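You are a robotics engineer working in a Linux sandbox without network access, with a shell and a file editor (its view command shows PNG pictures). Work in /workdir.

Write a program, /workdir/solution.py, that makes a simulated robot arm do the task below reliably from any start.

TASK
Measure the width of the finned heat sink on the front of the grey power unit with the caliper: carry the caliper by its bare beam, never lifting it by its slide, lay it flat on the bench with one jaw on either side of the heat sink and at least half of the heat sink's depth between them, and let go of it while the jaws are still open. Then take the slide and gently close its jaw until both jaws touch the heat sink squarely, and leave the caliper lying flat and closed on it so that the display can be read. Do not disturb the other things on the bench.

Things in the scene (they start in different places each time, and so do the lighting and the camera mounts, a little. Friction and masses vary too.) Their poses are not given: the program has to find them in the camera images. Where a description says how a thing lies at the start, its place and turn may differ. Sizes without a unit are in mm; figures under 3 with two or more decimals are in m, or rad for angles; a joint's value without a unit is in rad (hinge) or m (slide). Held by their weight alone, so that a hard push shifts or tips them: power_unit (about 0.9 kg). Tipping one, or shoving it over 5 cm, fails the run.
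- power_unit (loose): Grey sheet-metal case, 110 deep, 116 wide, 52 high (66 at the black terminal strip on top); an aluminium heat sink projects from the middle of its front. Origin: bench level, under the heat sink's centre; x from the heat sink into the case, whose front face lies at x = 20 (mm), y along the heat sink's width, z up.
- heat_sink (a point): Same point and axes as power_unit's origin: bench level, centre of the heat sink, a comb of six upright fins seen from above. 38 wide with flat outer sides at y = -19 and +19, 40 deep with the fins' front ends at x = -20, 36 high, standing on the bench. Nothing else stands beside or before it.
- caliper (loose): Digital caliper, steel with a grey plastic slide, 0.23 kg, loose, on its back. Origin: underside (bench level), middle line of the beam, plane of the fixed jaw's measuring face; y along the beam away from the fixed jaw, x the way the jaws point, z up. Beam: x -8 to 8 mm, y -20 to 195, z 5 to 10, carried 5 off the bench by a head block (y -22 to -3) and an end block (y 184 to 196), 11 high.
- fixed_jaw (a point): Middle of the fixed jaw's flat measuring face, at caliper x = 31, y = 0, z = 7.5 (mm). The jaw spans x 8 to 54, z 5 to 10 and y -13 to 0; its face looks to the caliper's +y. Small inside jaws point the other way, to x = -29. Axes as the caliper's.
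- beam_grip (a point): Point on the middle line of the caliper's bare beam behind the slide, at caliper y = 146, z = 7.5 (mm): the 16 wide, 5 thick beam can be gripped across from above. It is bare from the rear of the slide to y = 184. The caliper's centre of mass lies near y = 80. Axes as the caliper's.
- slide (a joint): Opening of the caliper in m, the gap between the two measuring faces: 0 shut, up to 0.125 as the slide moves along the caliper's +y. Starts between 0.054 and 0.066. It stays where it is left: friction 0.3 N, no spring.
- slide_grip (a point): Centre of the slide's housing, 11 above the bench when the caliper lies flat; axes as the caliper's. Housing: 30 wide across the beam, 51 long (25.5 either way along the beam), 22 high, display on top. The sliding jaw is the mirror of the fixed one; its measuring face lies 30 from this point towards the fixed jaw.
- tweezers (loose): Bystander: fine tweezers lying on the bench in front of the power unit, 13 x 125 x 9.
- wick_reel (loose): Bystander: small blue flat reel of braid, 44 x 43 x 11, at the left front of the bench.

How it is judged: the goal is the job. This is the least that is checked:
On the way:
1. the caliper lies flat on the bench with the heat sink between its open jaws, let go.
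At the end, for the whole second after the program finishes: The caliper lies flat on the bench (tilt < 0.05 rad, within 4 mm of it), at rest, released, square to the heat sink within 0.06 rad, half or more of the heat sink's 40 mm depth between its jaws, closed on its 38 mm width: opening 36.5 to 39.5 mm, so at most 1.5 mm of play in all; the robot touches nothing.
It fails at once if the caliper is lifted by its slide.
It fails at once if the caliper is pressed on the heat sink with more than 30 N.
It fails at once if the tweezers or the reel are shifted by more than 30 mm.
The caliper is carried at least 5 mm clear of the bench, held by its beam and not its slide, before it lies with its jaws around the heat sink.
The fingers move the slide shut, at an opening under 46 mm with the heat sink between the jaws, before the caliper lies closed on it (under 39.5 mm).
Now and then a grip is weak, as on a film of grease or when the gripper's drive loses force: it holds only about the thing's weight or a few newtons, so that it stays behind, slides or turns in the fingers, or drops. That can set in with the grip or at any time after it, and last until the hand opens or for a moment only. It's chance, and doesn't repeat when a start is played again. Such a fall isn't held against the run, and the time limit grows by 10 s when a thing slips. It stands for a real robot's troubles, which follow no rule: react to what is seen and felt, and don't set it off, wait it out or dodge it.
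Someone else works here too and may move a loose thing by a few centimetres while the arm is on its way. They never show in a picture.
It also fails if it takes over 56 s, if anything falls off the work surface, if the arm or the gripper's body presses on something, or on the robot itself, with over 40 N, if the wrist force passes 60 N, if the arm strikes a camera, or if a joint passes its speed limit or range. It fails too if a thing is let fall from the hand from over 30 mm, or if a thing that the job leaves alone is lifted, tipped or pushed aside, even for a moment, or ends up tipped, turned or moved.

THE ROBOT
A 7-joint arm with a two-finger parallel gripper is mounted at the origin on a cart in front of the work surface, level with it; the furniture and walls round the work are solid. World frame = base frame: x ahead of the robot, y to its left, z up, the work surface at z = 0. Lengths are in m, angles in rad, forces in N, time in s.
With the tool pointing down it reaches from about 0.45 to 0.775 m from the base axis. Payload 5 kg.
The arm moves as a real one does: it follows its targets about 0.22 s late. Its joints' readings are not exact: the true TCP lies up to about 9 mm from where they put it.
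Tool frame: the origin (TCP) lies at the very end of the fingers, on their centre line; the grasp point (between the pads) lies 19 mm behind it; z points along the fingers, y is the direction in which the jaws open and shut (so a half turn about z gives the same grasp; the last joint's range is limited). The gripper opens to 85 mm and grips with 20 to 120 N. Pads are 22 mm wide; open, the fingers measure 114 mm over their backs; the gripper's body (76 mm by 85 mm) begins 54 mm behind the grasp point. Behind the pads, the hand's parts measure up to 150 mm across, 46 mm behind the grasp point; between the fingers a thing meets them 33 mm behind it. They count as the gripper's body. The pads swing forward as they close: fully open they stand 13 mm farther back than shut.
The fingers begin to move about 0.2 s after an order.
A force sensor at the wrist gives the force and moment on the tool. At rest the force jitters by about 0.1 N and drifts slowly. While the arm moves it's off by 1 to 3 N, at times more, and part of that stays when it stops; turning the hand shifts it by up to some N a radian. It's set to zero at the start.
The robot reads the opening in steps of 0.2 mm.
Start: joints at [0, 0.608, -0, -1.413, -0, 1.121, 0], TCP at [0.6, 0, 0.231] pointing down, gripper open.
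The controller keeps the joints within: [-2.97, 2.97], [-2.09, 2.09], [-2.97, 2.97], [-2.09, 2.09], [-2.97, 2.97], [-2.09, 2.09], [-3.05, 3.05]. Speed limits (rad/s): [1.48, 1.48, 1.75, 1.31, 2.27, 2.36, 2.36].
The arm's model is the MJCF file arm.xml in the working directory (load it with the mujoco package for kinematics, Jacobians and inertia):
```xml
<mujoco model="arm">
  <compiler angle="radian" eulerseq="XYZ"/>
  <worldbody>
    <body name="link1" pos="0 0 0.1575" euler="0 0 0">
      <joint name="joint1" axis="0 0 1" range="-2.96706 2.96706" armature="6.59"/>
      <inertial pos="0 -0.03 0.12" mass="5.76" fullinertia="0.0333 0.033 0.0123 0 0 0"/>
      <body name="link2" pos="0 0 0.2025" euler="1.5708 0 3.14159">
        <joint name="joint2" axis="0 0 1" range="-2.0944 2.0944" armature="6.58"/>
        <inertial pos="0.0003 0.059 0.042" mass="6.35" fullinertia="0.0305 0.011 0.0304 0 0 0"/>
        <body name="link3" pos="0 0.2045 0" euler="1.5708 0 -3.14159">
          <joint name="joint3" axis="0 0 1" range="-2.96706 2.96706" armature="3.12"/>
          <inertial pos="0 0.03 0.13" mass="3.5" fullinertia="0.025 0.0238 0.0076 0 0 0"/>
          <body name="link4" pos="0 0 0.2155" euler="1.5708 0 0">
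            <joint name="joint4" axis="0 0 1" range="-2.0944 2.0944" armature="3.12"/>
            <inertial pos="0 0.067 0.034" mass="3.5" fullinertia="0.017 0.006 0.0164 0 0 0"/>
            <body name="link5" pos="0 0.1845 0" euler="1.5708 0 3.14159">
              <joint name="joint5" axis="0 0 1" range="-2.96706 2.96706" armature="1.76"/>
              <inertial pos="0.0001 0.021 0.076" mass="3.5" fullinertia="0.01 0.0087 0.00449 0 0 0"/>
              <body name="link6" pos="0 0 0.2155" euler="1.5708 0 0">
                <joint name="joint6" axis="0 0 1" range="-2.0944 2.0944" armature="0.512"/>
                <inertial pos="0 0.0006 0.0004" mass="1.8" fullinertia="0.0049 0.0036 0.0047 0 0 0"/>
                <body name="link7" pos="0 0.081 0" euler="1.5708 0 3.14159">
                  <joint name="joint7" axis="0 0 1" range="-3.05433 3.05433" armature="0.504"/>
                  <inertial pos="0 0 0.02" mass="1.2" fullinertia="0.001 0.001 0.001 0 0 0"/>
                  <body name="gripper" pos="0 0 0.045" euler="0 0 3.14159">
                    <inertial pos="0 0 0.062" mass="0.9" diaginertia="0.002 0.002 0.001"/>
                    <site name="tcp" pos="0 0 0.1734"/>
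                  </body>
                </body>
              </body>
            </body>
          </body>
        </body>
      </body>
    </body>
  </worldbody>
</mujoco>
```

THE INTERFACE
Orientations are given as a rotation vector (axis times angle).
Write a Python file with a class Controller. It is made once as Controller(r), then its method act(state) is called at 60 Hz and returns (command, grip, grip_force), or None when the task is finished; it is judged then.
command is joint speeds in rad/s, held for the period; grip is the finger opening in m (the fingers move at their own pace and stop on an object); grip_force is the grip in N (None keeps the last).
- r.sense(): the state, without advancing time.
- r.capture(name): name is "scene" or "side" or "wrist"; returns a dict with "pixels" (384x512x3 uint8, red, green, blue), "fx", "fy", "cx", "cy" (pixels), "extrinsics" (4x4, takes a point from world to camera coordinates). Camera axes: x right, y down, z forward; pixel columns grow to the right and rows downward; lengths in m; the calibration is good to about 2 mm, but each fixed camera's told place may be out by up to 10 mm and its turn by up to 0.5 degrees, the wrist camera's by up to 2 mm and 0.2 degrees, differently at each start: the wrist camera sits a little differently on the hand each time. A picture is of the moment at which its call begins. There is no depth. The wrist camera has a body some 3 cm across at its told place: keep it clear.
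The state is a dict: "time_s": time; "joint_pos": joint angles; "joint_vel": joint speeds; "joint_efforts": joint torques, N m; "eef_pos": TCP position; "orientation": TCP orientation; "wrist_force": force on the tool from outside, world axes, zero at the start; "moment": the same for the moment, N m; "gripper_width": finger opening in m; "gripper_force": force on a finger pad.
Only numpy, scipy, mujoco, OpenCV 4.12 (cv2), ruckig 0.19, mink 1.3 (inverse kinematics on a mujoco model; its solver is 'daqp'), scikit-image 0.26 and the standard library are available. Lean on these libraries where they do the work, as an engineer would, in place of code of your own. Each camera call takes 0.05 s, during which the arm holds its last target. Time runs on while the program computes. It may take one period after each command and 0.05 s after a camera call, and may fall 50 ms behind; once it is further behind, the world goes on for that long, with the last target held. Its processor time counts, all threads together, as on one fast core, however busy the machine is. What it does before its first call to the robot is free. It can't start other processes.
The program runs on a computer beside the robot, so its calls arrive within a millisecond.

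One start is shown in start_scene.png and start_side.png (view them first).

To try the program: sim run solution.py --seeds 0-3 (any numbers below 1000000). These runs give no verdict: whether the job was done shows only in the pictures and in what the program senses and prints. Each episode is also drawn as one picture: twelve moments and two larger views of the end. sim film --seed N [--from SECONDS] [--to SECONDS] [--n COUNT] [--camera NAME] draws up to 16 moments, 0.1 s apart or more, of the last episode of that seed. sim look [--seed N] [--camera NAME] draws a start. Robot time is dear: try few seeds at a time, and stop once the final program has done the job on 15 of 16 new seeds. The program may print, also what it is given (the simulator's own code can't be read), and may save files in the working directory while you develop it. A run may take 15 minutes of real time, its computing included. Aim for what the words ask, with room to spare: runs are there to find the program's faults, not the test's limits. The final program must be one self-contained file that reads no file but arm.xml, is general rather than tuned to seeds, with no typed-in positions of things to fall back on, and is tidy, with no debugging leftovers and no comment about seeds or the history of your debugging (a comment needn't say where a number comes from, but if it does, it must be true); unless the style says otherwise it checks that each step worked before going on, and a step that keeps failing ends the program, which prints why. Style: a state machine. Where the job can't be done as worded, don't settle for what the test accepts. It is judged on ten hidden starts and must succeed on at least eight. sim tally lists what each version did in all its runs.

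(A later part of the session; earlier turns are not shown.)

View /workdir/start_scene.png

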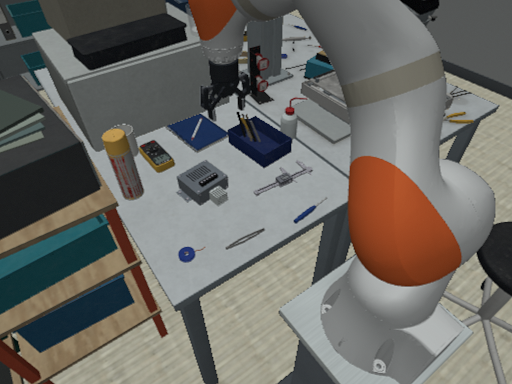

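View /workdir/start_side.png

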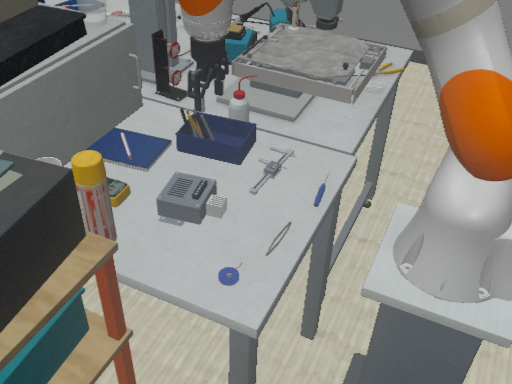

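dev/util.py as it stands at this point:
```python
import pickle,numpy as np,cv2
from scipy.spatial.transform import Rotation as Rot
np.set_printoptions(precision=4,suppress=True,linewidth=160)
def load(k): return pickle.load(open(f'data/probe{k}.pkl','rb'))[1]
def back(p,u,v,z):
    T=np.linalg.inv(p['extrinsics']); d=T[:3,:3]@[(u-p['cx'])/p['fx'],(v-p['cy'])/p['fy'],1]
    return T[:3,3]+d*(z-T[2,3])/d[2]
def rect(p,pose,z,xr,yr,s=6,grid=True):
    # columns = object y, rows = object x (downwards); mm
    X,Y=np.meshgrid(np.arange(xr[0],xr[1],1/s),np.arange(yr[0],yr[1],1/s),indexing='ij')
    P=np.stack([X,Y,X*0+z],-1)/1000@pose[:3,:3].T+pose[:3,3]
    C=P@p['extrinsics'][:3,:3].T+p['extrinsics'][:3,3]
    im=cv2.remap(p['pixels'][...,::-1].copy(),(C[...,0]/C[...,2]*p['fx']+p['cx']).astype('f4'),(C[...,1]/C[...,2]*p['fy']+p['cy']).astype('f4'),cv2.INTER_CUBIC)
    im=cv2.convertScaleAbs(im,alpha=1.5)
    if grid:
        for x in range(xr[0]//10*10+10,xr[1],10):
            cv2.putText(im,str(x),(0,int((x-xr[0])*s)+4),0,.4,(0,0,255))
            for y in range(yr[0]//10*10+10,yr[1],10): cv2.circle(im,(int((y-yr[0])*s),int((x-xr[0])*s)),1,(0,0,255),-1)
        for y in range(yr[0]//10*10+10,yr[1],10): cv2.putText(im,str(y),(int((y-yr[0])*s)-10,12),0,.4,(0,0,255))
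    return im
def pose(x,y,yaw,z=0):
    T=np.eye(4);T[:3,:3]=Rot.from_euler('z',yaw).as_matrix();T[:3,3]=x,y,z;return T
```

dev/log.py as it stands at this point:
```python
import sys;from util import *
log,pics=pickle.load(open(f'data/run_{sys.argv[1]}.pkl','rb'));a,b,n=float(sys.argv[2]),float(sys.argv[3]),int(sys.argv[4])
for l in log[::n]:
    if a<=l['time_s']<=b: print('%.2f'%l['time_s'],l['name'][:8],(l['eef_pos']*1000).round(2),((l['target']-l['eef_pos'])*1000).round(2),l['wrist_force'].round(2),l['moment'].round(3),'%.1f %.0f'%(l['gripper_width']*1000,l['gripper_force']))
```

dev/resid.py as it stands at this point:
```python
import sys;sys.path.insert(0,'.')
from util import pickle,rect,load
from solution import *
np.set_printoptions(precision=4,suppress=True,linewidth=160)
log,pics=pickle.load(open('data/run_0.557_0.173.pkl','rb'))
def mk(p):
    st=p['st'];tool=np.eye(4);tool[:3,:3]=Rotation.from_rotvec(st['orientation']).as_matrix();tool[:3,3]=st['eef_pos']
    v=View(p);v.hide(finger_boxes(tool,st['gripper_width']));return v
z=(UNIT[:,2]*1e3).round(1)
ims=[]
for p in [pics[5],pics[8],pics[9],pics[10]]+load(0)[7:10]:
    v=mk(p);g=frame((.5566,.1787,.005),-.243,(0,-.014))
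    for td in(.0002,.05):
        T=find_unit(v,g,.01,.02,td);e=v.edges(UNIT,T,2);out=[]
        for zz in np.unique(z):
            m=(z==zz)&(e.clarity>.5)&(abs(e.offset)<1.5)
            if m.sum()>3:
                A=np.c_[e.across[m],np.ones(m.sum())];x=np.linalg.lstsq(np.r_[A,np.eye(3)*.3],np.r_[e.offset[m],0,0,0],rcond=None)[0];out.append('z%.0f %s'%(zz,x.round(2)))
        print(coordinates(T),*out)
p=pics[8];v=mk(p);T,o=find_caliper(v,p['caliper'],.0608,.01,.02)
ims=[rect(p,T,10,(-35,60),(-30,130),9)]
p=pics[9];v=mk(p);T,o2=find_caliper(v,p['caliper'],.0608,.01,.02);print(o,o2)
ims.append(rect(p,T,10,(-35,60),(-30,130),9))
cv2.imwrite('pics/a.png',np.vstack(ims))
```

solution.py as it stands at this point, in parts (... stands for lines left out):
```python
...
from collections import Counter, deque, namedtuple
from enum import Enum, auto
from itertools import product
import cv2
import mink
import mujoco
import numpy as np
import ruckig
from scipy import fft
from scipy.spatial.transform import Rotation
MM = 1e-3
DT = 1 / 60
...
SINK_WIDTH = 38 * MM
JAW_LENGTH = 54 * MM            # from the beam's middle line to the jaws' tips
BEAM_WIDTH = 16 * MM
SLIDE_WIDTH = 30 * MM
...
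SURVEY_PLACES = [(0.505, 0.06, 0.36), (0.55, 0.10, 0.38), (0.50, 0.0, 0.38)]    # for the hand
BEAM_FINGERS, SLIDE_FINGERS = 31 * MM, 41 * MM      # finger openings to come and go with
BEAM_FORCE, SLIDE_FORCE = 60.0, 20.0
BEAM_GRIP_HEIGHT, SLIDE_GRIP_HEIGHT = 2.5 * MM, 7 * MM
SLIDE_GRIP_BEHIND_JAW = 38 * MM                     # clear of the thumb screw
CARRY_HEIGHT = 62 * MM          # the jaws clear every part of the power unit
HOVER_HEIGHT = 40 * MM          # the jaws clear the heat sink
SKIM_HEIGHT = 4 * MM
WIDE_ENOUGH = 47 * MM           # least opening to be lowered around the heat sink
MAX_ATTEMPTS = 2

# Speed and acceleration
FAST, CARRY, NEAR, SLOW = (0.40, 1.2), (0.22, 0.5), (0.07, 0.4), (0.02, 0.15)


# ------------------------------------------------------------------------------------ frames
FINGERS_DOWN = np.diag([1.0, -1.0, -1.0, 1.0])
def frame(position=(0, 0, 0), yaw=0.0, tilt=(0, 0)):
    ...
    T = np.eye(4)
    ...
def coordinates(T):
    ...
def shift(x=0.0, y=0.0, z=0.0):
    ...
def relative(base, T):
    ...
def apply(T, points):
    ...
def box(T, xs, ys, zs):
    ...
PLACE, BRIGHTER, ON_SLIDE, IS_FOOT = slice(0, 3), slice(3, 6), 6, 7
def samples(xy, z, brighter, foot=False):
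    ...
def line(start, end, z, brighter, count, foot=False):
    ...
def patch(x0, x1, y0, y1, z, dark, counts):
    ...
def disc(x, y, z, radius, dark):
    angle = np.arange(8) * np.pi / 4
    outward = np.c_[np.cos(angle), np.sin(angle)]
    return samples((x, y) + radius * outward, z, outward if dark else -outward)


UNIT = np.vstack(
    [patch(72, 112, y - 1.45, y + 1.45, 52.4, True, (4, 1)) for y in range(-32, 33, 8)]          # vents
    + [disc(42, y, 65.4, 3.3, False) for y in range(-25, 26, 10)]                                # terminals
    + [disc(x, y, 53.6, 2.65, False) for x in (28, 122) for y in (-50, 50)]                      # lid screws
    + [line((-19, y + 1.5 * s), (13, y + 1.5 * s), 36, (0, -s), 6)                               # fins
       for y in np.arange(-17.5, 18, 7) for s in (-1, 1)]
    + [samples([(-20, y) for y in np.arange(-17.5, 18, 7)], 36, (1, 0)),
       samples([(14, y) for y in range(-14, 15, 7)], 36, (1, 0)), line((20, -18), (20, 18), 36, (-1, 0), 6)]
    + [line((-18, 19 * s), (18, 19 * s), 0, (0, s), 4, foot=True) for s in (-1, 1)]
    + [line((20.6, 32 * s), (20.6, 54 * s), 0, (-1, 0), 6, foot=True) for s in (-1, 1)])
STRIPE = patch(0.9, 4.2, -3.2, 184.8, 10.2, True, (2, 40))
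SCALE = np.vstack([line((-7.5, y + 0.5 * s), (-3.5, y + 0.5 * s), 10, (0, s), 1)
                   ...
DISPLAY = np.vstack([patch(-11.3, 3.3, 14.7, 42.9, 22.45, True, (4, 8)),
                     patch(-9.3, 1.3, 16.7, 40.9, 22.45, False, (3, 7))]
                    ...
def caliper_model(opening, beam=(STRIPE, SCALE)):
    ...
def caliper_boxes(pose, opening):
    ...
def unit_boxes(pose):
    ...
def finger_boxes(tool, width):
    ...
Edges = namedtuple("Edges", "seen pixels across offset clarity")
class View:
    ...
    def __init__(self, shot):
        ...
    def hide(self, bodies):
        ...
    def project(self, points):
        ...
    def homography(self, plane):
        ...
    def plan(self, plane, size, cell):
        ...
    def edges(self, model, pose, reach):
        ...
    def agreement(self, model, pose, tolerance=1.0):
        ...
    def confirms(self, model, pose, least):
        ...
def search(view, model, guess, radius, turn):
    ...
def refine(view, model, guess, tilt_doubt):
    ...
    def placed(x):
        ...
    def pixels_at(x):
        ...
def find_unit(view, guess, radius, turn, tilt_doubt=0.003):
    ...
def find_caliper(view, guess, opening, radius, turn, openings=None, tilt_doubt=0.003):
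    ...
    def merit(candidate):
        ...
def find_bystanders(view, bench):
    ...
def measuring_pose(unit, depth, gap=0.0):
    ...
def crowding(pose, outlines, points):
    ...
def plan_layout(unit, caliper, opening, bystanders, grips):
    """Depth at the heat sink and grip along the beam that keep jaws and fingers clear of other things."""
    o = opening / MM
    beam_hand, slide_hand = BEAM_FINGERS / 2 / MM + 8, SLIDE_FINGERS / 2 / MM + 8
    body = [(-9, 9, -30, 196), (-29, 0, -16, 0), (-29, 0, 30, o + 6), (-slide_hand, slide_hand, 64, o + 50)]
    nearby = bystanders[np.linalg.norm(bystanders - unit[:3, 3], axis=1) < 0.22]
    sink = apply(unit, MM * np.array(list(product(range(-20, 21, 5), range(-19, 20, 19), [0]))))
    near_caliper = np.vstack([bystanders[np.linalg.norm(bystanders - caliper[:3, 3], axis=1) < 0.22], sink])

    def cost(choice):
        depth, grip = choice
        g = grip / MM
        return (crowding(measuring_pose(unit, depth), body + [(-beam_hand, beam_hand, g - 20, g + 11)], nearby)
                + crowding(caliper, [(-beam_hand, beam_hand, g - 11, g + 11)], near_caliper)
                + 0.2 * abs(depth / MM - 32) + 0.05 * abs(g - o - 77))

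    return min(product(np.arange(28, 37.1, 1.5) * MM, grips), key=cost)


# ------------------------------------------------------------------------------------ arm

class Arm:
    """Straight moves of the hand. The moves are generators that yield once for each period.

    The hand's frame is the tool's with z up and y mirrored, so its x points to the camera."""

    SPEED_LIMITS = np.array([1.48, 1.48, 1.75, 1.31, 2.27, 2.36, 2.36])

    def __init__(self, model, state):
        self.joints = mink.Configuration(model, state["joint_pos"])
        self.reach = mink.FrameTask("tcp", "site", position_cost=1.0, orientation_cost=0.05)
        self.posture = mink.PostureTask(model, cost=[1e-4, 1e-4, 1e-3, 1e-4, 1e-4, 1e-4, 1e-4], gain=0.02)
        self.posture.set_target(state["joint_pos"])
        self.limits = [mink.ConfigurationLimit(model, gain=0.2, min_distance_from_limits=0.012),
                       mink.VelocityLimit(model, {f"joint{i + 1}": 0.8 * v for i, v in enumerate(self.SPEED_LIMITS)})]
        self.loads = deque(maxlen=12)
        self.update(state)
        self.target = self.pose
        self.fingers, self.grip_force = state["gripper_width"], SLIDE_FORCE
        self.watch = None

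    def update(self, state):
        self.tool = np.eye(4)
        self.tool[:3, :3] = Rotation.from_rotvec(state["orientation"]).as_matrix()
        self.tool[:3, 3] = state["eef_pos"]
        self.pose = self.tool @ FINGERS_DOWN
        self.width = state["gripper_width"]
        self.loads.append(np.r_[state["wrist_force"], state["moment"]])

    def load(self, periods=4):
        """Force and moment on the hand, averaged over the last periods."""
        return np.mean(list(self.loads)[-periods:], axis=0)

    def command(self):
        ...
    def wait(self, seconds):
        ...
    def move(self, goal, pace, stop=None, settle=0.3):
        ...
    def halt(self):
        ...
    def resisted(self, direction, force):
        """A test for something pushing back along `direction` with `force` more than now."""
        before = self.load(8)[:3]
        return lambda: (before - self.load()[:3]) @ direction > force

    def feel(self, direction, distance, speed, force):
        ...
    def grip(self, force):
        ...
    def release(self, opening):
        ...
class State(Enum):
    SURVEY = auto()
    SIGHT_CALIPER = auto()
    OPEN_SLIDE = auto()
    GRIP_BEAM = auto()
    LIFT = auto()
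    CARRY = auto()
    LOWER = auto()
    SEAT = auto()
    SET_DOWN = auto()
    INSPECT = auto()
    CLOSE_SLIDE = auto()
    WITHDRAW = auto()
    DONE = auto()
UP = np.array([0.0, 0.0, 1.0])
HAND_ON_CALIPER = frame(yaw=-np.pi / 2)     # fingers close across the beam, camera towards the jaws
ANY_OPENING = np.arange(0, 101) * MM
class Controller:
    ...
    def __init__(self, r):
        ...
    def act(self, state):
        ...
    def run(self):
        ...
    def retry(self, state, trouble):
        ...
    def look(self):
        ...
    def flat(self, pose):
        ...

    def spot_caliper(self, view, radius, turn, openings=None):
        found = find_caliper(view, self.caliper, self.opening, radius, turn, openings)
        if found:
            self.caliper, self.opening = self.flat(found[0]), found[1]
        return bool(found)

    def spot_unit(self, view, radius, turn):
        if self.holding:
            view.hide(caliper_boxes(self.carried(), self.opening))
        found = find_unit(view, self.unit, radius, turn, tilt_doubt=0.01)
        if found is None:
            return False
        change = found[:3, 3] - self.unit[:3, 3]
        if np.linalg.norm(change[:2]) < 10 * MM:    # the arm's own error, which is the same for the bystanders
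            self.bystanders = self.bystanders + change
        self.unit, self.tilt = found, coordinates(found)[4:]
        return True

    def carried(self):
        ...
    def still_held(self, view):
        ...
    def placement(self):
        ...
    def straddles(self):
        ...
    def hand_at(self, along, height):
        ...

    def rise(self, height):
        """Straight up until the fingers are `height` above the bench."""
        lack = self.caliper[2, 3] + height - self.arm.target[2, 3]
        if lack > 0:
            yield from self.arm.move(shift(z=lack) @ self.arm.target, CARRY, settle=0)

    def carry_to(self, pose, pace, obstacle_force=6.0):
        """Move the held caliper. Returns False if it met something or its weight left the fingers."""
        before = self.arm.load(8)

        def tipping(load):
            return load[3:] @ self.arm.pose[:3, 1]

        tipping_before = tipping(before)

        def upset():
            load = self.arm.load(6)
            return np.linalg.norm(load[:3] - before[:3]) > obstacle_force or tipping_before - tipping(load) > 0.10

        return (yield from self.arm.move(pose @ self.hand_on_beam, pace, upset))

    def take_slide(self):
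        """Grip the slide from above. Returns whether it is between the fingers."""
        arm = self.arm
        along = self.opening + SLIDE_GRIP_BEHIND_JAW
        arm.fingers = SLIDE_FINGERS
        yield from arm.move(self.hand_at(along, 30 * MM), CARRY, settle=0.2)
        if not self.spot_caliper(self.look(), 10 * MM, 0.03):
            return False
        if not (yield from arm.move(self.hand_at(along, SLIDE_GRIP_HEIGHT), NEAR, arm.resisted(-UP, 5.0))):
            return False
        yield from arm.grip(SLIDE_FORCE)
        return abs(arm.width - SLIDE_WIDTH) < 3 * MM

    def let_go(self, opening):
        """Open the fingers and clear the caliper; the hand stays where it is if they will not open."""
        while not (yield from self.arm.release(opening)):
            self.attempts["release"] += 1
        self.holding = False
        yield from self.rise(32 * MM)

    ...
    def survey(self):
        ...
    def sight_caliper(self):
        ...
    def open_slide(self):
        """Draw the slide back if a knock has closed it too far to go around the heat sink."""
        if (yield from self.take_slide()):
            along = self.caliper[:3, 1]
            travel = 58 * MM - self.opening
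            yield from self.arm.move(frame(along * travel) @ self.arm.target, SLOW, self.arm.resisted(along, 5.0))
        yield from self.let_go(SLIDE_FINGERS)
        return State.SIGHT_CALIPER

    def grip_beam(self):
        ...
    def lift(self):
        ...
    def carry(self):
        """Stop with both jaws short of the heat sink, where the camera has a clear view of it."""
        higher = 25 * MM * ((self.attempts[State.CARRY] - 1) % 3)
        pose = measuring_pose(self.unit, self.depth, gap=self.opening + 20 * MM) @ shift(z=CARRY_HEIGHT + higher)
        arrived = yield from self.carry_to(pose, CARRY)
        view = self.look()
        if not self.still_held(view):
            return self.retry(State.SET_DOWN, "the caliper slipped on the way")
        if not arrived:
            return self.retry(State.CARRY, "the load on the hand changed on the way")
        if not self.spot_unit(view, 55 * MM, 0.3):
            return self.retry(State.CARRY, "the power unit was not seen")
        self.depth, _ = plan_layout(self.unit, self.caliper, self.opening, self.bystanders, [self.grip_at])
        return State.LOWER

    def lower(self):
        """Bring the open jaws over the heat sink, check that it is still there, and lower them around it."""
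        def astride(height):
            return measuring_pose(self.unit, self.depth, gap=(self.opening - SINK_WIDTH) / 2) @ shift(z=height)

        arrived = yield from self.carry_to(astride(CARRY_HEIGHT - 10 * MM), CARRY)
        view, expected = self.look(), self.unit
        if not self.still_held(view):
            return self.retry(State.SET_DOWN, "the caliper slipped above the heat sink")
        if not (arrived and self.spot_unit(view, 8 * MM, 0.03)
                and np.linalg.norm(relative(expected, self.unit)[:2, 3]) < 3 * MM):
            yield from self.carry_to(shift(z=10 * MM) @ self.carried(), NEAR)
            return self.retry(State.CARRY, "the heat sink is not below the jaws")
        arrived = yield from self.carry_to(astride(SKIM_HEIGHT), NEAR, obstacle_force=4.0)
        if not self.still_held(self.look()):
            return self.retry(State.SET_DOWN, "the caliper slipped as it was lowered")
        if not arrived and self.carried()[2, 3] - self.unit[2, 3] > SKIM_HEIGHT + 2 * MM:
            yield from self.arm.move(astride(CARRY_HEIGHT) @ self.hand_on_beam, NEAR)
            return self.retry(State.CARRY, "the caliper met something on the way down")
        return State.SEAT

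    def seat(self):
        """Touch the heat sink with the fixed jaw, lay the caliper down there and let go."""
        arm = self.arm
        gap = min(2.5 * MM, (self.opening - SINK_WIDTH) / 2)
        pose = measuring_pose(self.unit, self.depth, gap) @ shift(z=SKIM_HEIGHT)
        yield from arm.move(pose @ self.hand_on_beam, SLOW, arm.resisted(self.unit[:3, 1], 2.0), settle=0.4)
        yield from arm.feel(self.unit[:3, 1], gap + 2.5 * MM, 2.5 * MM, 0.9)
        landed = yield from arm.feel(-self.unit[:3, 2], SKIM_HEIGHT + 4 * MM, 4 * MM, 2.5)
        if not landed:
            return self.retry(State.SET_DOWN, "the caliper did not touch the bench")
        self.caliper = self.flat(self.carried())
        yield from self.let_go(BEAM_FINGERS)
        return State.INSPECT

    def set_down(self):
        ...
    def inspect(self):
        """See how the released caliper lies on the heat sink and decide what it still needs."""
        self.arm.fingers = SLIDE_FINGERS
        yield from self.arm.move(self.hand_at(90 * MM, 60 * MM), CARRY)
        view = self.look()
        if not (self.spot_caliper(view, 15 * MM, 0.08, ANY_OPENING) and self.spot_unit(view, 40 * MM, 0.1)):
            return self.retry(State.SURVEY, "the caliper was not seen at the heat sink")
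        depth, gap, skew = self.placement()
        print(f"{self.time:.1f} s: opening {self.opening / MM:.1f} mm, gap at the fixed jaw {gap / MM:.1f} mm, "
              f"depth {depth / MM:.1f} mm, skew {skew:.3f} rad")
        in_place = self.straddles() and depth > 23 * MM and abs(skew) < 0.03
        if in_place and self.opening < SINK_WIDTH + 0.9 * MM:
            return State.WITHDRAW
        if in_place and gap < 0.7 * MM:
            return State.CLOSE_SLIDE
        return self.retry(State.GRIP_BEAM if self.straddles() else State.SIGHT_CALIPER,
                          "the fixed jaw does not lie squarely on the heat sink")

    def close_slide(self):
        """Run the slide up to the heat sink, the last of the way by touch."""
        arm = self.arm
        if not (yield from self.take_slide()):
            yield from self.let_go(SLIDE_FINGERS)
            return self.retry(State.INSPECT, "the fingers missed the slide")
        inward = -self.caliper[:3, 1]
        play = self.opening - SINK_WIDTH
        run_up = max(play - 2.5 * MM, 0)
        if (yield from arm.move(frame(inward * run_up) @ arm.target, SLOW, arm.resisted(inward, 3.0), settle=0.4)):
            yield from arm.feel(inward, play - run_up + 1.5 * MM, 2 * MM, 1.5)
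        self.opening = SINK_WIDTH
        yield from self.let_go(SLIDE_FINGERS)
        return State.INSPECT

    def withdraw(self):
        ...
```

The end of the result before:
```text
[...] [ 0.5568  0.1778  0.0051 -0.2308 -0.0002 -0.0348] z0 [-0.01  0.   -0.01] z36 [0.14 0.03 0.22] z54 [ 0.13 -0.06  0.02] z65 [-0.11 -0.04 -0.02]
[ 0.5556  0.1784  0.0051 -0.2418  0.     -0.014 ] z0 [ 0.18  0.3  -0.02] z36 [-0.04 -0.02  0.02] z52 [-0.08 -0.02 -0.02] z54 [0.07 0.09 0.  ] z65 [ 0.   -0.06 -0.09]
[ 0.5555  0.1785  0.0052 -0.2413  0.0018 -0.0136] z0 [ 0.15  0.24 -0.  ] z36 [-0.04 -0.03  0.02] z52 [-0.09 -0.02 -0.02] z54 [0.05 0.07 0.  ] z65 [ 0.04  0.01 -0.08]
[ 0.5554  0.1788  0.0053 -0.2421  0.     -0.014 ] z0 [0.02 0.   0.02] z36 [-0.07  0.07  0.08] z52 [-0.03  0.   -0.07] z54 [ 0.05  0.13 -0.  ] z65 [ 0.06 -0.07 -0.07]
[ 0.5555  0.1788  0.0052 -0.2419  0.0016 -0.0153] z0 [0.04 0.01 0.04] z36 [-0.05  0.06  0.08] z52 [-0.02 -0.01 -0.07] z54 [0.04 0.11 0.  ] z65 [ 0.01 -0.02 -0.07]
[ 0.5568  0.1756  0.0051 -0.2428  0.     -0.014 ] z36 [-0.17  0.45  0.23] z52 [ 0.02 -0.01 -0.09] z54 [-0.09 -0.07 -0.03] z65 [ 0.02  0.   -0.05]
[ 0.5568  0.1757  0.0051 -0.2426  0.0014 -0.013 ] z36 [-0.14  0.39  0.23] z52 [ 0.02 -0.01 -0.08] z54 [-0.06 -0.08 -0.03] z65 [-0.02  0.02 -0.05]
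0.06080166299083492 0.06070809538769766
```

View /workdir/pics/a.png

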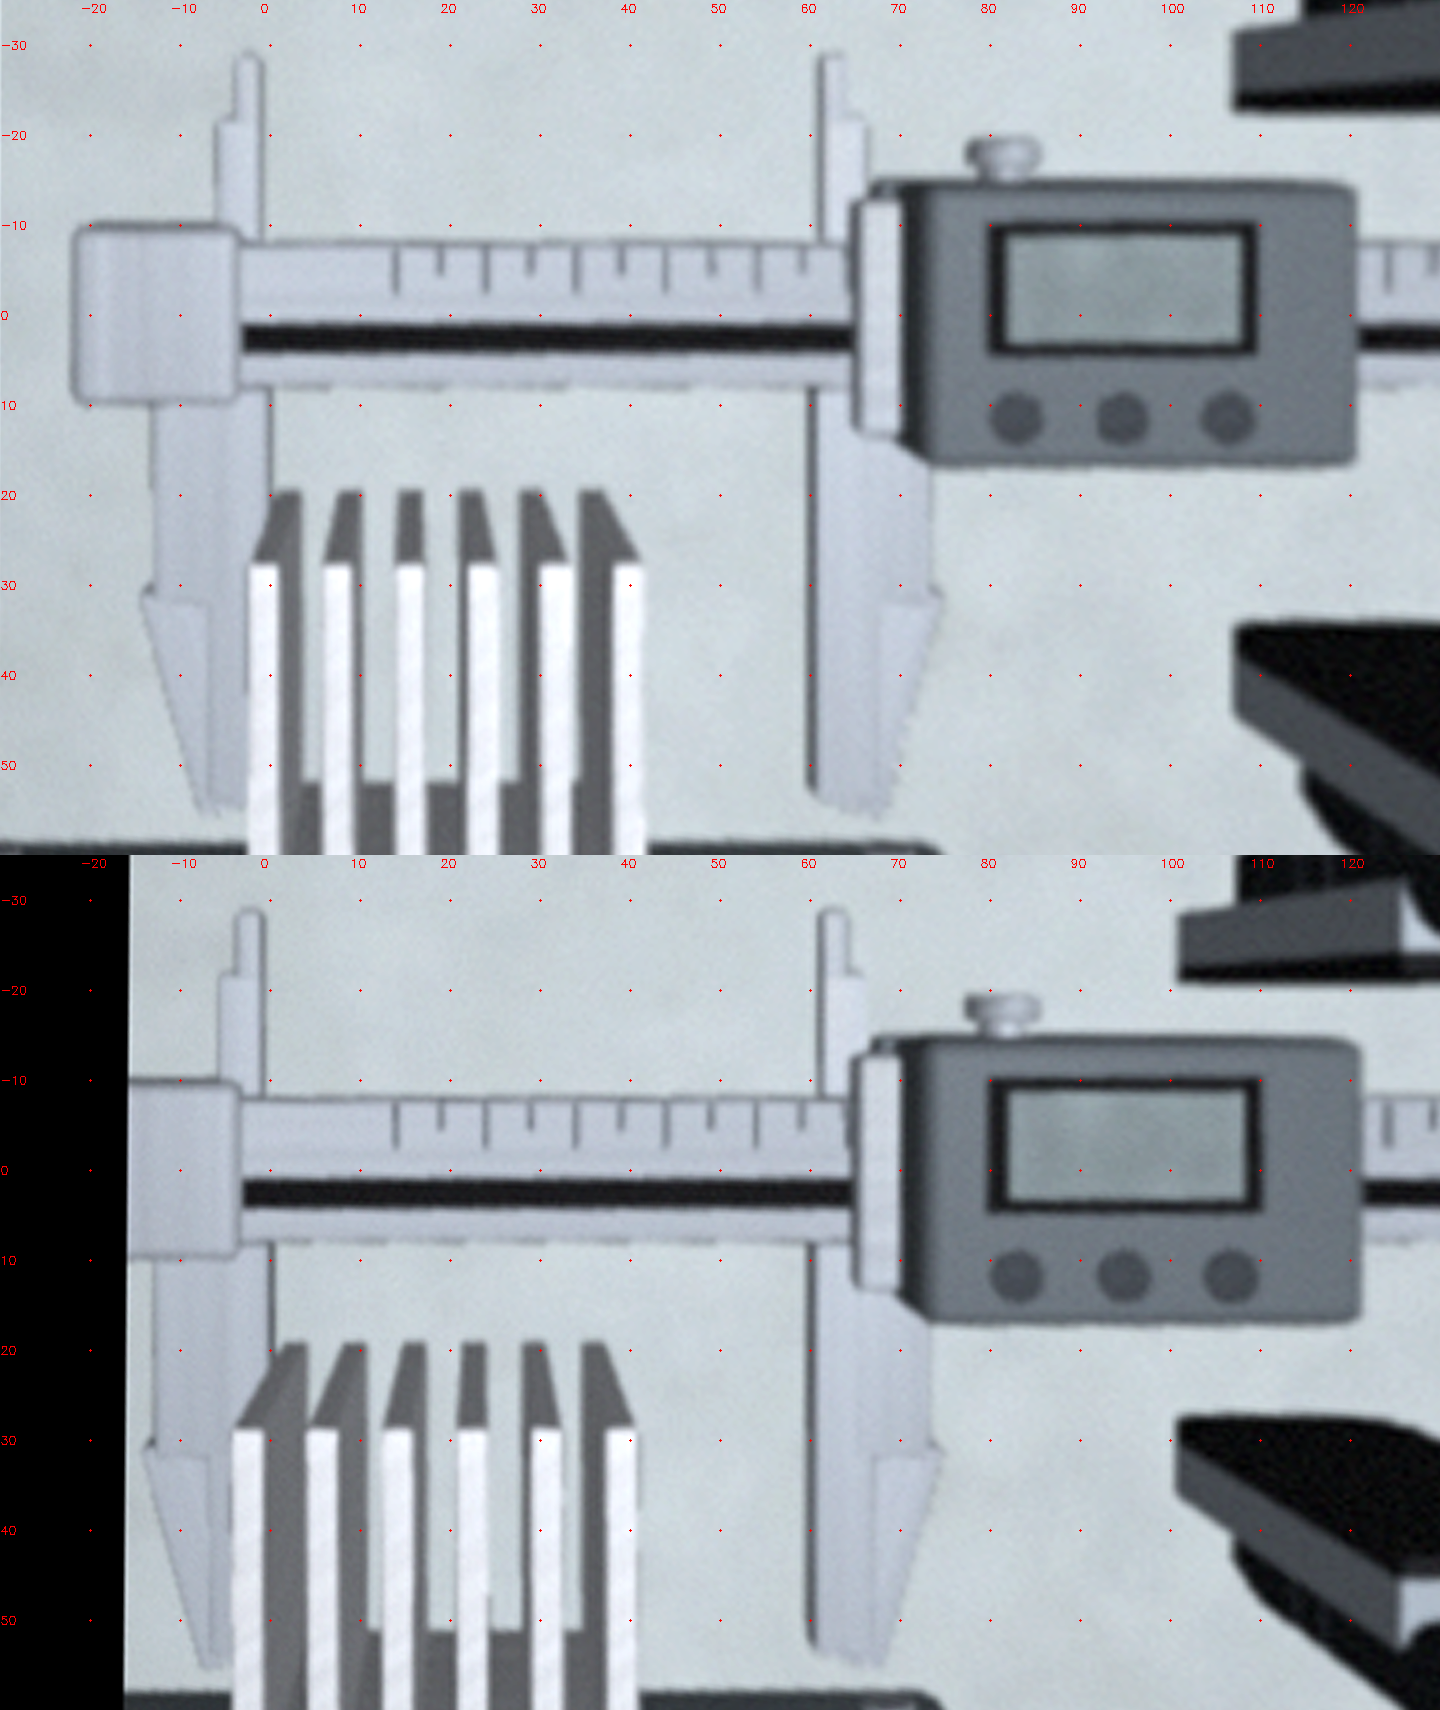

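```bash
cd /workdir; python - <<'E'
s=open('solution.py').read()
s=s.replace("""    + [line((20.6, 32 * s), (20.6, 54 * s), 0, (-1, 0), 6, foot=True) for s in (-1, 1)])""","""    + [line((20, 32 * s), (20, 54 * s), 3.5, (-1, 0), 6, foot=True) for s in (-1, 1)]
    + [samples([(-20, y) for y in np.arange(-17.5, 18, 7)], 0, (-1, 0), foot=True)])""")
open('solution.py','w').write(s)
E
python dev/resid.py; cat > dev/inert.py <<'E'
from util import *
log,pics=pickle.load(open('data/run_0.557_0.173.pkl','rb'))
A=[];B=[]
for i in range(11,len(log)):
    w=log[i-10:i+1]
    if 7.3<w[0]['time_s']<13 and w[-1]['time_s']-w[0]['time_s']<.175:
        R=Rot.from_rotvec(w[5]['orientation']).as_matrix()
        a=(w[0]['eef_pos']-2*w[5]['eef_pos']+w[10]['eef_pos'])/(5/60)**2
        m=np.average([l['moment'] for l in w],0,weights=np.bartlett(11))
        A.append([a@R[:,0],a[2],1]);B.append(m@-R[:,1])
A=np.array(A);B=np.array(B);x=np.linalg.lstsq(A,B,rcond=None)[0];print(x,B.std(),(B-A@x).std(),abs(B-A@x).max())
E
python dev/inert.py
```

```text
[ 0.5562  0.1787  0.0056 -0.2432  0.     -0.014 ] z4 [-0.01  0.   -0.01] z36 [-0.08 -0.04  0.06] z52 [-0.07  0.2   0.02] z54 [ 0.12  0.03 -0.21] z65 [ 0.1  -0.01 -0.12]
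[ 0.5563  0.1788  0.0055 -0.2423  0.0015 -0.0164] z4 [ 0.04 -0.    0.04] z36 [-0.07 -0.03  0.06] z52 [0.03 0.   0.01] z54 [ 0.05  0.01 -0.22] z65 [ 0.03  0.   -0.12]
[ 0.5563  0.1792  0.0053 -0.2442 -0.     -0.014 ] z0 [-0.13  0.01 -0.13] z4 [ 0.01 -0.    0.01] z36 [0.04 0.06 0.11] z54 [ 0.21  0.2  -0.06] z65 [-0.   -0.06 -0.1 ]
[ 0.5564  0.1793  0.0053 -0.243   0.0019 -0.0173] z0 [-0.09  0.01 -0.09] z4 [ 0.07 -0.01  0.07] z36 [-0.01  0.07  0.12] z54 [ 0.16  0.08 -0.05] z65 [-0.03 -0.02 -0.09]
[ 0.556   0.1794  0.0053 -0.2421 -0.     -0.014 ] z0 [-0.15  0.01 -0.15] z4 [ 0.06 -0.01  0.06] z36 [0.11 0.01 0.25] z54 [ 0.03 -0.   -0.17]
[ 0.556   0.1795  0.0053 -0.2414  0.0005 -0.016 ] z0 [-0.1   0.01 -0.1 ] z4 [ 0.12 -0.02  0.12] z36 [0.09 0.02 0.25] z54 [-0.04 -0.03 -0.17]
[ 0.556   0.1778  0.0053 -0.2322  0.     -0.014 ] z0 [-0.11  0.01 -0.11] z4 [ 0. -0.  0.] z36 [0.05 0.03 0.17] z54 [ 0.24  0.21 -0.03] z65 [-0.03 -0.09 -0.11]
[ 0.5561  0.1779  0.0053 -0.2301  0.0034 -0.0178] z0 [-0.07  0.01 -0.07] z4 [ 0.06 -0.01  0.06] z36 [0.   0.02 0.2 ] z54 [ 0.17  0.06 -0.02] z65 [-0.05 -0.03 -0.09]
[ 0.5556  0.1784  0.0051 -0.2418  0.     -0.014 ] z0 [-0.03  0.13 -0.13] z4 [-0.01 -0.   -0.01] z36 [ 0.01 -0.01  0.02] z52 [-0.06 -0.01 -0.02] z54 [0.09 0.08 0.  ] z65 [ 0.05 -0.05 -0.09]
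[ 0.5557  0.1785  0.005  -0.2417  0.0015 -0.015 ] z0 [-0.02  0.08 -0.09] z4 [0.01 0.   0.01] z36 [ 0.04 -0.    0.02] z52 [-0.07 -0.02 -0.02] z54 [0.07 0.06 0.  ] z65 [ 0.01  0.02 -0.09]
[ 0.5554  0.1788  0.0053 -0.2421  0.     -0.014 ] z4 [0.09 0.02 0.09] z36 [-0.06  0.07  0.08] z52 [-0.03  0.   -0.07] z54 [ 0.06  0.13 -0.  ] z65 [ 0.07 -0.07 -0.07]
[ 0.5555  0.1788  0.0052 -0.2419  0.0016 -0.0156] z4 [0.06 0.01 0.06] z36 [-0.03  0.06  0.07] z52 [-0.02 -0.01 -0.07] z54 [0.04 0.12 0.01] z65 [ 0.   -0.02 -0.07]
[ 0.5568  0.1756  0.0051 -0.2428  0.     -0.014 ] z36 [-0.17  0.45  0.23] z52 [ 0.02 -0.01 -0.09] z54 [-0.09 -0.07 -0.03] z65 [ 0.02  0.   -0.05]
[ 0.5568  0.1757  0.0051 -0.2426  0.0014 -0.013 ] z36 [-0.14  0.39  0.23] z52 [ 0.02 -0.01 -0.08] z54 [-0.06 -0.08 -0.03] z65 [-0.02  0.02 -0.05]
0.06080166299083492 0.06070809538769766
[0.1582 0.0122 0.0819] 0.03512404028630962 0.002745370054902218 0.007237366703607528
```

```bash
cd /workdir; python - <<'E'
s=open('solution.py').read()
def rep(a,b):
    global s
    assert s.count(a)==1,a
    s=s.replace(a,b)
rep("MAX_ATTEMPTS = 2","MAX_ATTEMPTS = 3")
rep("SKIM_HEIGHT = 4 * MM","SKIM_HEIGHT = 3.5 * MM")
rep("""2.36, 2.36])
""","""2.36, 2.36])
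    SENSOR_TO_TIPS = 0.19
    SWAY = 0.158        # N m at the sensor for each m/s^2 of the hand with the caliper in it
""")
rep("self.loads = deque(maxlen=12)","self.history = deque(maxlen=11)")
rep("""        self.watch = None
""","")
rep("""        self.loads.append(np.r_[state["wrist_force"], state["moment"]])

    def load(self, periods=4):
        \"\"\"Force and moment on the hand, averaged over the last periods.\"\"\"
        return np.mean(list(self.loads)[-periods:], axis=0)
""","""        self.history.append(state)

    def recent(self, key):
        return np.array([state[key] for state in self.history])

    def force(self, periods=3):
        \"\"\"Force at the fingertips. Its level part is taken from the moment, which is far less noisy.\"\"\"
        mx, my, _ = self.recent("moment")[-periods:].mean(0) / self.SENSOR_TO_TIPS
        return np.array([-my, mx, self.recent("wrist_force")[-periods:, 2].mean()])

    def tipping(self):
        \"\"\"Moment about the hand's x and y, less the part that comes from speeding up and slowing down.\"\"\"
        times = self.recent("time_s")
        ax, ay, _ = 2 * np.polyfit(times - times[0], self.recent("eef_pos"), 2)[0]
        moment = np.average(self.recent("moment"), axis=0, weights=np.bartlett(len(times)))
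        return (moment + self.SWAY * np.array([ay, -ax, 0])) @ self.pose[:3, :2]
""")
rep("""        before = self.load(8)[:3]
        return lambda: (before - self.load()[:3]) @ direction > force""","""        before = self.force(8)
        return lambda: (before - self.force()) @ direction > force""")
a=s.index("    def carry_to(");b=s.index("    def take_slide")
s=s[:a]+'''    def carry_to(self, pose, pace):
        """Move the held caliper. Returns False if it met something or slipped, which both change its moment."""
        arm = self.arm
        tipping, pressed = arm.tipping(), arm.resisted(-UP, 7.0)
        return (yield from arm.move(pose @ self.hand_on_beam, pace,
                                    lambda: pressed() or np.linalg.norm(arm.tipping() - tipping) > 0.05))

'''+s[b:]
rep("NEAR, obstacle_force=4.0)","NEAR)")
rep("""        found = find_unit(view, self.unit, radius, turn, tilt_doubt=0.01)""","""        found = find_unit(view, self.unit, radius, turn, tilt_doubt)""")
rep("def spot_unit(self, view, radius, turn):","def spot_unit(self, view, radius, turn, tilt_doubt=0.002):")
rep("self.spot_unit(view, 55 * MM, 0.3)","self.spot_unit(view, 55 * MM, 0.3, 0.01)")
rep("""        gap = min(2.5 * MM,""","""        gap = min(1.5 * MM,""")
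rep("arm.resisted(self.unit[:3, 1], 2.0), settle=0.4)","arm.resisted(self.unit[:3, 1], 0.7), settle=0.3)")
rep("gap + 2.5 * MM, 2.5 * MM, 0.9)","gap + 2 * MM, 2 * MM, 0.3)")
a=s.index("        inward = -self.caliper[:3, 1]");b=s.index("        self.opening = SINK_WIDTH\n")
s=s[:a]+'''        inward = -self.caliper[:3, 1]
        play = self.opening - SINK_WIDTH - self.placement()[1]
        run_up = max(play - 1.3 * MM, 0)
        if (yield from self.run_slide(-run_up)):
            yield from arm.feel(inward, play - run_up + 1.2 * MM, 1.5 * MM, 0.5)
'''+s[b:]
rep("    def let_go(self","""    def run_slide(self, travel):
        \"\"\"Move the gripped slide along the beam. Returns False if it met something.

        The hand leans towards the jaws, so that the head block presses on the bench and the beam stays behind.\"\"\"
        arm = self.arm
        edge = self.caliper @ shift(y=self.opening)
        lean = edge @ frame(tilt=(LEAN, 0)) @ np.linalg.inv(edge)
        yield from arm.move(lean @ arm.target, SLOW, settle=0.25)
        along = self.caliper[:3, 1]
        return (yield from arm.move(frame(along * travel) @ lean @ arm.target, SLOW,
                                    arm.resisted(along * np.sign(travel), 6.0), settle=0.4))

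    def let_go(self""")
rep("""            along = self.caliper[:3, 1]
            travel = 58 * MM - self.opening
            yield from self.arm.move(frame(along * travel) @ self.arm.target, SLOW, self.arm.resisted(along, 5.0))
""","""            yield from self.run_slide(58 * MM - self.opening)
""")
rep("MAX_ATTEMPTS =","LEAN = 0.005                    # rad\nMAX_ATTEMPTS =")
rep("""        in_place = self.straddles() and depth > 23 * MM and abs(skew) < 0.03
        if in_place and self.opening < SINK_WIDTH + 0.9 * MM:
            return State.WITHDRAW
        if in_place and gap < 0.7 * MM:""","""        in_place = self.straddles() and depth > 23 * MM and abs(skew) < 0.03
        if in_place and self.opening < SINK_WIDTH + 1.0 * MM:
            return State.WITHDRAW
        if in_place and gap + abs(skew) * depth / 2 < 0.8 * MM:""")
open('solution.py','w').write(s)
E
sim run dev/wrap.py --seeds 0;python dev/log.py 0.557_0.173 20 26 5 | grep close
```

```text
seed 0: ran (35.72 s, 0.68 s of it while the program computed)
  peaks (forces smoothed over 0.04 s; joint_speed as a share of its limit): {'wrist_N': 11.49, 'joint_speed': 0.65}
  printed:
    [0.0] survey
    [1.1] sight_caliper
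       cal True [ 0.4675 -0.0871  0.004  -0.2415  0.0012 -0.0015] 0.0609 163
    [3.4] grip_beam
       cal True [ 0.467  -0.086   0.004  -0.2403  0.0012 -0.0015] 0.0608 115
       cal True [ 0.4668 -0.0859  0.0035 -0.2327  0.0012 -0.0015] 0.0610 95
    [6.7] lift
       held True [-0.0005  0.0001 -0.0009 -0.0037  0.004   0.0019] -0.0002 [75 95]
    [8.8] carry
       held True [-0.0005  0.0001 -0.001  -0.0038  0.0042  0.0004] -0.0002 [76 95]
       unit True [ 0.5563  0.1788  0.0055 -0.242   0.0016 -0.0157] [127 127]
    [10.5] lower
       held True [-0.0005  0.0001 -0.0009 -0.0039  0.0034  0.0002] -0.0002 [76 95]
       unit True [ 0.556   0.1792  0.0054 -0.2404  0.0014 -0.0158] [71 71]
       held True [-0.0005  0.0001 -0.001  -0.0041  0.0026  0.0003] -0.0002 [76 95]
    [13.2] seat
    [18.3] inspect
       cal True [ 0.5115  0.1706  0.0044 -0.2442  0.0014 -0.0158] 0.0609 120
       unit True [ 0.5563  0.1791  0.0053 -0.2427  0.0015 -0.0163] [142 142]
    19.3 s: opening 60.9 mm, gap at the fixed jaw 0.1 mm, depth 32.5 mm, skew -0.001 rad
    [19.3] close_slide
       cal True [ 0.5111  0.1709  0.0048 -0.2443  0.0015 -0.0163] 0.0608 114
    [26.0] inspect
       cal True [ 0.5112  0.1703  0.0044 -0.2458  0.0015 -0.0163] 0.0390 120
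       unit True [ 0.5563  0.1792  0.0053 -0.2421  0.0015 -0.0168] [142 142]
    27.0 s: opening 39.0 mm, gap at the fixed jaw 0.6 mm, depth 32.3 mm, skew -0.004 rad
    [27.0] close_slide
       cal True [ 0.511   0.1704  0.0046 -0.2454  0.0015 -0.0168] 0.0390 101
    [32.2] inspect
       cal True [ 0.5112  0.1703  0.0045 -0.247   0.0015 -0.0168] 0.0390 118
       unit True [ 0.5563  0.1791  0.0053 -0.2415  0.0018 -0.0172] [142 143]
    33.2 s: opening 39.0 mm, gap at the fixed jaw 0.6 mm, depth 32.3 mm, skew -0.006 rad
    [33.2] withdraw
    Done: the caliper lies closed on the heat sink, opening 39.0 mm.
    saved 0.557_0.173
seed 0 drawn, picture: /workdir/pics/film_31_0.png
1 run
20.06 close_sl [535.72 264.92  39.6 ] [ 0.54  1.31 -4.63] [ 0.65 -0.88 -1.25] [-0.011 -0.01  -0.01 ] 41.0 0
20.14 close_sl [535.95 265.58  37.22] [ 0.31  0.65 -2.26] [ 0.62 -1.43 -0.3 ] [-0.012  0.004  0.001] 41.0 0
20.23 close_sl [536.1  265.94  36.05] [ 0.16  0.29 -1.08] [ 0.16 -0.86 -0.13] [-0.014 -0.001 -0.007] 41.0 0
20.36 close_sl [536.19 266.11  35.26] [ 0.07  0.13 -0.83] [ 0.32 -0.94 -0.01] [-0.026 -0.005 -0.01 ] 41.0 0
20.44 close_sl [536.25 266.18  35.05] [ 0.01  0.1  -3.26] [ 0.61 -0.79  0.32] [-0.019 -0.004 -0.008] 41.0 0
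20.52 close_sl [536.3  266.22  34.34] [-0.04  0.12 -7.56] [ 0.43 -1.32  0.59] [-0.021 -0.009  0.002] 41.0 0
20.61 close_sl [536.32 266.29  32.31] [ -0.07   0.13 -11.34] [ 1.07 -0.79  0.3 ] [-0.028 -0.003 -0.01 ] 41.0 0
20.69 close_sl [536.32 266.34  28.71] [ -0.07   0.16 -12.86] [ 1.25 -0.83 -0.12] [-0.029  0.006 -0.004] 41.0 0
20.77 close_sl [536.32 266.39  24.13] [ -0.07   0.14 -11.15] [-0.19 -1.51  0.22] [-0.013 -0.001 -0.003] 41.0 0
20.86 close_sl [536.25 266.44  19.6 ] [ 0.    0.1  -7.26] [ 0.69 -1.28 -0.09] [-0.025 -0.008 -0.   ] 41.0 0
20.94 close_sl [536.21 266.45  16.22] [ 0.04  0.09 -3.88] [-0.04 -1.6  -0.49] [-0.022  0.004 -0.016] 41.0 0
21.02 close_sl [536.2  266.48  14.24] [ 0.05  0.06 -1.91] [ 0.27 -0.76 -0.19] [-0.028 -0.001 -0.013] 41.0 0
21.11 close_sl [536.2  266.52  13.23] [ 0.05  0.02 -0.9 ] [ 0.94 -0.91  0.21] [-0.031 -0.002 -0.004] 41.0 0
21.19 close_sl [536.21 266.53  12.75] [ 0.04  0.01 -0.42] [ 0.66 -0.98  0.24] [-0.029 -0.003 -0.001] 41.0 0
21.27 close_sl [536.22 266.53  12.52] [ 0.03  0.01 -0.19] [ 0.57 -0.72  0.29] [-0.019 -0.001 -0.007] 41.0 0
21.36 close_sl [536.24 266.51  12.42] [ 0.    0.03 -0.09] [ 0.49 -0.79  0.27] [-0.03  -0.005  0.001] 41.0 0
21.44 close_sl [536.22 266.53  12.36] [ 0.03  0.01 -0.03] [ 0.47 -0.75  0.29] [-0.03   0.006  0.002] 39.5 0
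21.52 close_sl [536.23 266.56  12.41] [ 0.02 -0.02 -0.07] [0.55 0.14 4.25] [ 0.037  0.059 -0.027] 29.4 20
21.61 close_sl [536.33 266.56  12.44] [-0.08 -0.02 -0.11] [ 0.4  -0.82  3.47] [-0.022  0.066 -0.008] 29.4 21
21.69 close_sl [536.34 266.57  12.45] [-0.1  -0.03 -0.12] [ 0.45 -0.87  3.81] [-0.037  0.069 -0.004] 29.4 21
21.77 close_sl [536.34 266.57  12.45] [-0.09 -0.03 -0.1 ] [ 0.5  -1.04  3.71] [-0.053  0.066 -0.003] 29.4 21
21.86 close_sl [536.34 266.59  12.46] [-0.09 -0.07 -0.02] [ 0.56 -1.11  3.7 ] [-0.059  0.06   0.005] 29.4 21
21.94 close_sl [536.36 266.53  12.47] [-0.12 -0.03  0.05] [ 1.03 -1.16  2.8 ] [-0.135 -0.062 -0.02 ] 29.4 21
22.02 close_sl [536.35 266.53  12.49] [-0.11 -0.02  0.04] [ 1.13 -0.69  1.04] [-0.063 -0.092 -0.008] 29.4 20
22.11 close_sl [536.29 266.51  12.5 ] [-0.05 -0.    0.03] [ 1.04 -0.7   0.33] [-0.054 -0.057  0.002] 29.4 20
22.19 close_sl [536.27 266.49  12.51] [-0.04  0.01  0.02] [ 0.96 -0.5  -0.16] [-0.065 -0.044  0.011] 29.4 20
22.27 close_sl [536.24 266.5   12.5 ] [-0.    0.01  0.02] [ 0.74 -0.65 -0.2 ] [-0.081 -0.036  0.001] 29.4 20
22.36 close_sl [536.22 266.5   12.51] [-0.   -0.05  0.02] [ 0.76 -0.47 -0.22] [-0.076 -0.029  0.003] 29.4 20
22.44 close_sl [536.24 266.48  12.52] [-0.17 -0.65  0.01] [ 0.84 -0.43 -0.4 ] [-0.067 -0.021  0.006] 29.4 20
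22.52 close_sl [536.2  266.38  12.52] [-0.48 -1.97  0.01] [ 0.77 -0.3  -0.36] [-0.056 -0.019  0.007] 29.4 20
22.61 close_sl [536.03 265.91  12.5 ] [-0.73 -3.16  0.04] [ 0.19 -0.44 -0.21] [-0.062 -0.009 -0.001] 29.4 20
22.69 close_sl [535.81 264.92  12.51] [-0.92 -3.83  0.03] [ 0.58 -0.58 -0.22] [-0.07   0.001  0.001] 29.4 20
22.77 close_sl [535.46 263.6   12.51] [-1.   -4.17  0.04] [ 0.56 -0.72 -0.8 ] [-0.068  0.019 -0.002] 29.4 20
22.86 close_sl [535.1  262.09  12.51] [-1.05 -4.34  0.05] [ 1.14 -0.09 -0.79] [-0.075  0.025 -0.007] 29.4 20
22.94 close_sl [534.72 260.51  12.52] [-1.08 -4.43  0.04] [ 0.25 -0.03 -0.32] [-0.076  0.019 -0.007] 29.4 20
23.02 close_sl [534.31 258.88  12.53] [-1.09 -4.46  0.04] [ 0.08 -0.36 -0.72] [-0.101  0.018 -0.007] 29.4 20
23.11 close_sl [533.91 257.24  12.54] [-1.1  -4.48  0.03] [ 0.33 -0.35 -0.42] [-0.103  0.02   0.005] 29.4 20
23.19 close_sl [533.48 255.56  12.55] [-1.09 -4.47  0.03] [ 0.09 -0.47 -0.84] [-0.102  0.017  0.002] 29.4 20
23.27 close_sl [533.07 253.9   12.54] [-1.1  -4.47  0.04] [ 0.48 -0.49 -0.54] [-0.107  0.016  0.008] 29.4 20
23.36 close_sl [532.68 252.24  12.56] [-1.12 -4.49  0.04] [ 0.85 -0.3  -0.39] [-0.11   0.011  0.012] 29.4 20
23.44 close_sl [532.25 250.59  12.57] [-1.05 -4.28  0.03] [ 0.51 -0.14 -0.36] [-0.129  0.007  0.003] 29.4 20
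23.52 close_sl [531.86 248.94  12.58] [-0.83 -3.3   0.02] [ 0.88 -0.12 -0.71] [-0.135  0.004  0.009] 29.4 20
23.61 close_sl [531.48 247.52  12.57] [-0.47 -1.94  0.02] [ 0.98 -0.75 -0.59] [-0.145  0.009  0.009] 29.4 20
23.69 close_sl [531.26 246.56  12.59] [-0.24 -0.98  0.01] [-0.04 -0.96 -0.18] [-0.149  0.001  0.005] 29.4 20
23.77 close_sl [531.13 246.03  12.59] [-0.12 -0.45  0.01] [ 0.77 -0.5  -0.03] [-0.148 -0.004  0.009] 29.4 20
23.86 close_sl [531.06 245.8   12.59] [-0.04 -0.22  0.01] [ 0.85 -0.63 -0.37] [-0.151 -0.004  0.018] 29.4 20
23.94 close_sl [531.02 245.69  12.59] [-0.   -0.11  0.01] [ 1.06 -0.59 -0.11] [-0.144 -0.007  0.012] 29.4 20
24.02 close_sl [531.01 245.64  12.58] [ 0.   -0.06  0.02] [ 0.76 -0.48 -0.35] [-0.144 -0.019  0.016] 29.4 20
24.11 close_sl [531.02 245.59  12.6 ] [-0.02 -0.08  0.  ] [ 0.93 -0.53 -0.24] [-0.148 -0.016  0.014] 29.4 20
24.19 close_sl [531.02 245.56  12.59] [-0.05 -0.17  0.01] [ 0.88 -0.61 -0.35] [-0.144 -0.031  0.026] 29.4 20
24.27 close_sl [531.   245.52  12.59] [-0.06 -0.25  0.01] [ 0.99 -0.67 -0.33] [-0.147 -0.041  0.021] 29.4 20
24.36 close_sl [530.98 245.42  12.6 ] [-0.07 -0.28 -0.  ] [ 0.83 -0.61 -0.36] [-0.157 -0.032  0.018] 29.4 20
24.44 close_sl [530.96 245.33  12.6 ] [-0.08 -0.32 -0.  ] [ 0.84 -0.75 -0.25] [-0.157 -0.037  0.019] 29.4 20
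24.52 close_sl [530.91 245.2   12.58] [-0.06 -0.31  0.02] [ 0.85 -0.79 -0.2 ] [-0.154 -0.032  0.022] 29.4 20
24.61 close_sl [530.9  245.1   12.58] [-0.09 -0.33  0.01] [ 1.12 -0.54 -0.15] [-0.15  -0.031  0.026] 29.4 20
24.69 close_sl [530.87 244.97  12.59] [-0.08 -0.32  0.01] [ 0.8  -0.53 -0.27] [-0.147 -0.032  0.024] 29.4 20
24.77 close_sl [530.84 244.83  12.59] [-0.09 -0.32  0.01] [ 0.65 -0.57 -0.12] [-0.15  -0.039  0.026] 29.4 20
24.86 close_sl [530.81 244.76  12.6 ] [ 0.01  0.01 -0.  ] [ 1.04  0.41 -0.27] [ 0.045 -0.015  0.039] 29.4 20
24.94 close_sl [530.81 244.74  12.62] [ 0.01  0.03 -0.03] [ 0.88  0.74 -0.4 ] [ 0.123 -0.019  0.046] 29.4 20
25.02 close_sl [530.79 244.76  12.6 ] [ 0.03  0.01 -0.01] [ 0.72  0.34 -0.33] [0.043 0.011 0.055] 29.4 20
25.11 close_sl [530.77 244.8   12.6 ] [ 0.05 -0.03 -0.  ] [ 0.35  0.27 -0.25] [0.034 0.061 0.042] 29.4 20
25.19 close_sl [530.77 244.8   12.59] [ 0.05 -0.03  0.01] [ 0.29  0.38 -0.14] [0.034 0.09  0.032] 29.4 20
25.27 close_sl [530.77 244.81  12.59] [ 0.05 -0.04  0.01] [ 0.22  0.3  -0.09] [0.029 0.088 0.03 ] 29.4 20
25.36 close_sl [530.75 244.82  12.58] [ 0.07 -0.05  0.01] [ 0.31  0.25 -0.22] [0.014 0.098 0.022] 29.4 20
25.44 close_sl [530.8  244.8   12.59] [ 0.02 -0.03  0.01] [ 0.4  -0.79  0.04] [-0.03   0.01  -0.008] 37.8 0
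25.52 close_sl [530.81 244.76  12.59] [0.01 0.01 0.39] [ 0.51 -0.78  0.01] [-0.03   0.008 -0.008] 41.0 0
25.61 close_sl [530.8  244.75  12.64] [0.02 0.03 2.99] [ 0.57 -0.89 -0.17] [-0.027 -0.002 -0.002] 41.0 0
25.69 close_sl [530.77 244.76  13.2 ] [0.04 0.02 8.11] [-0.11 -0.83 -0.23] [-0.034  0.006 -0.012] 41.0 0
25.77 close_sl [530.74 244.73  15.28] [ 0.08  0.05 12.86] [ 0.21 -0.44 -0.21] [-0.03  -0.001  0.008] 41.0 0
25.86 close_sl [530.75 244.75  19.27] [ 0.07  0.02 14.53] [ 0.82 -0.92 -0.25] [-0.028 -0.    -0.003] 41.0 0
25.94 close_sl [530.82 244.76  24.5 ] [-0.    0.01 11.91] [ 0.77 -1.07  0.12] [-0.035  0.002 -0.005] 41.0 0
```

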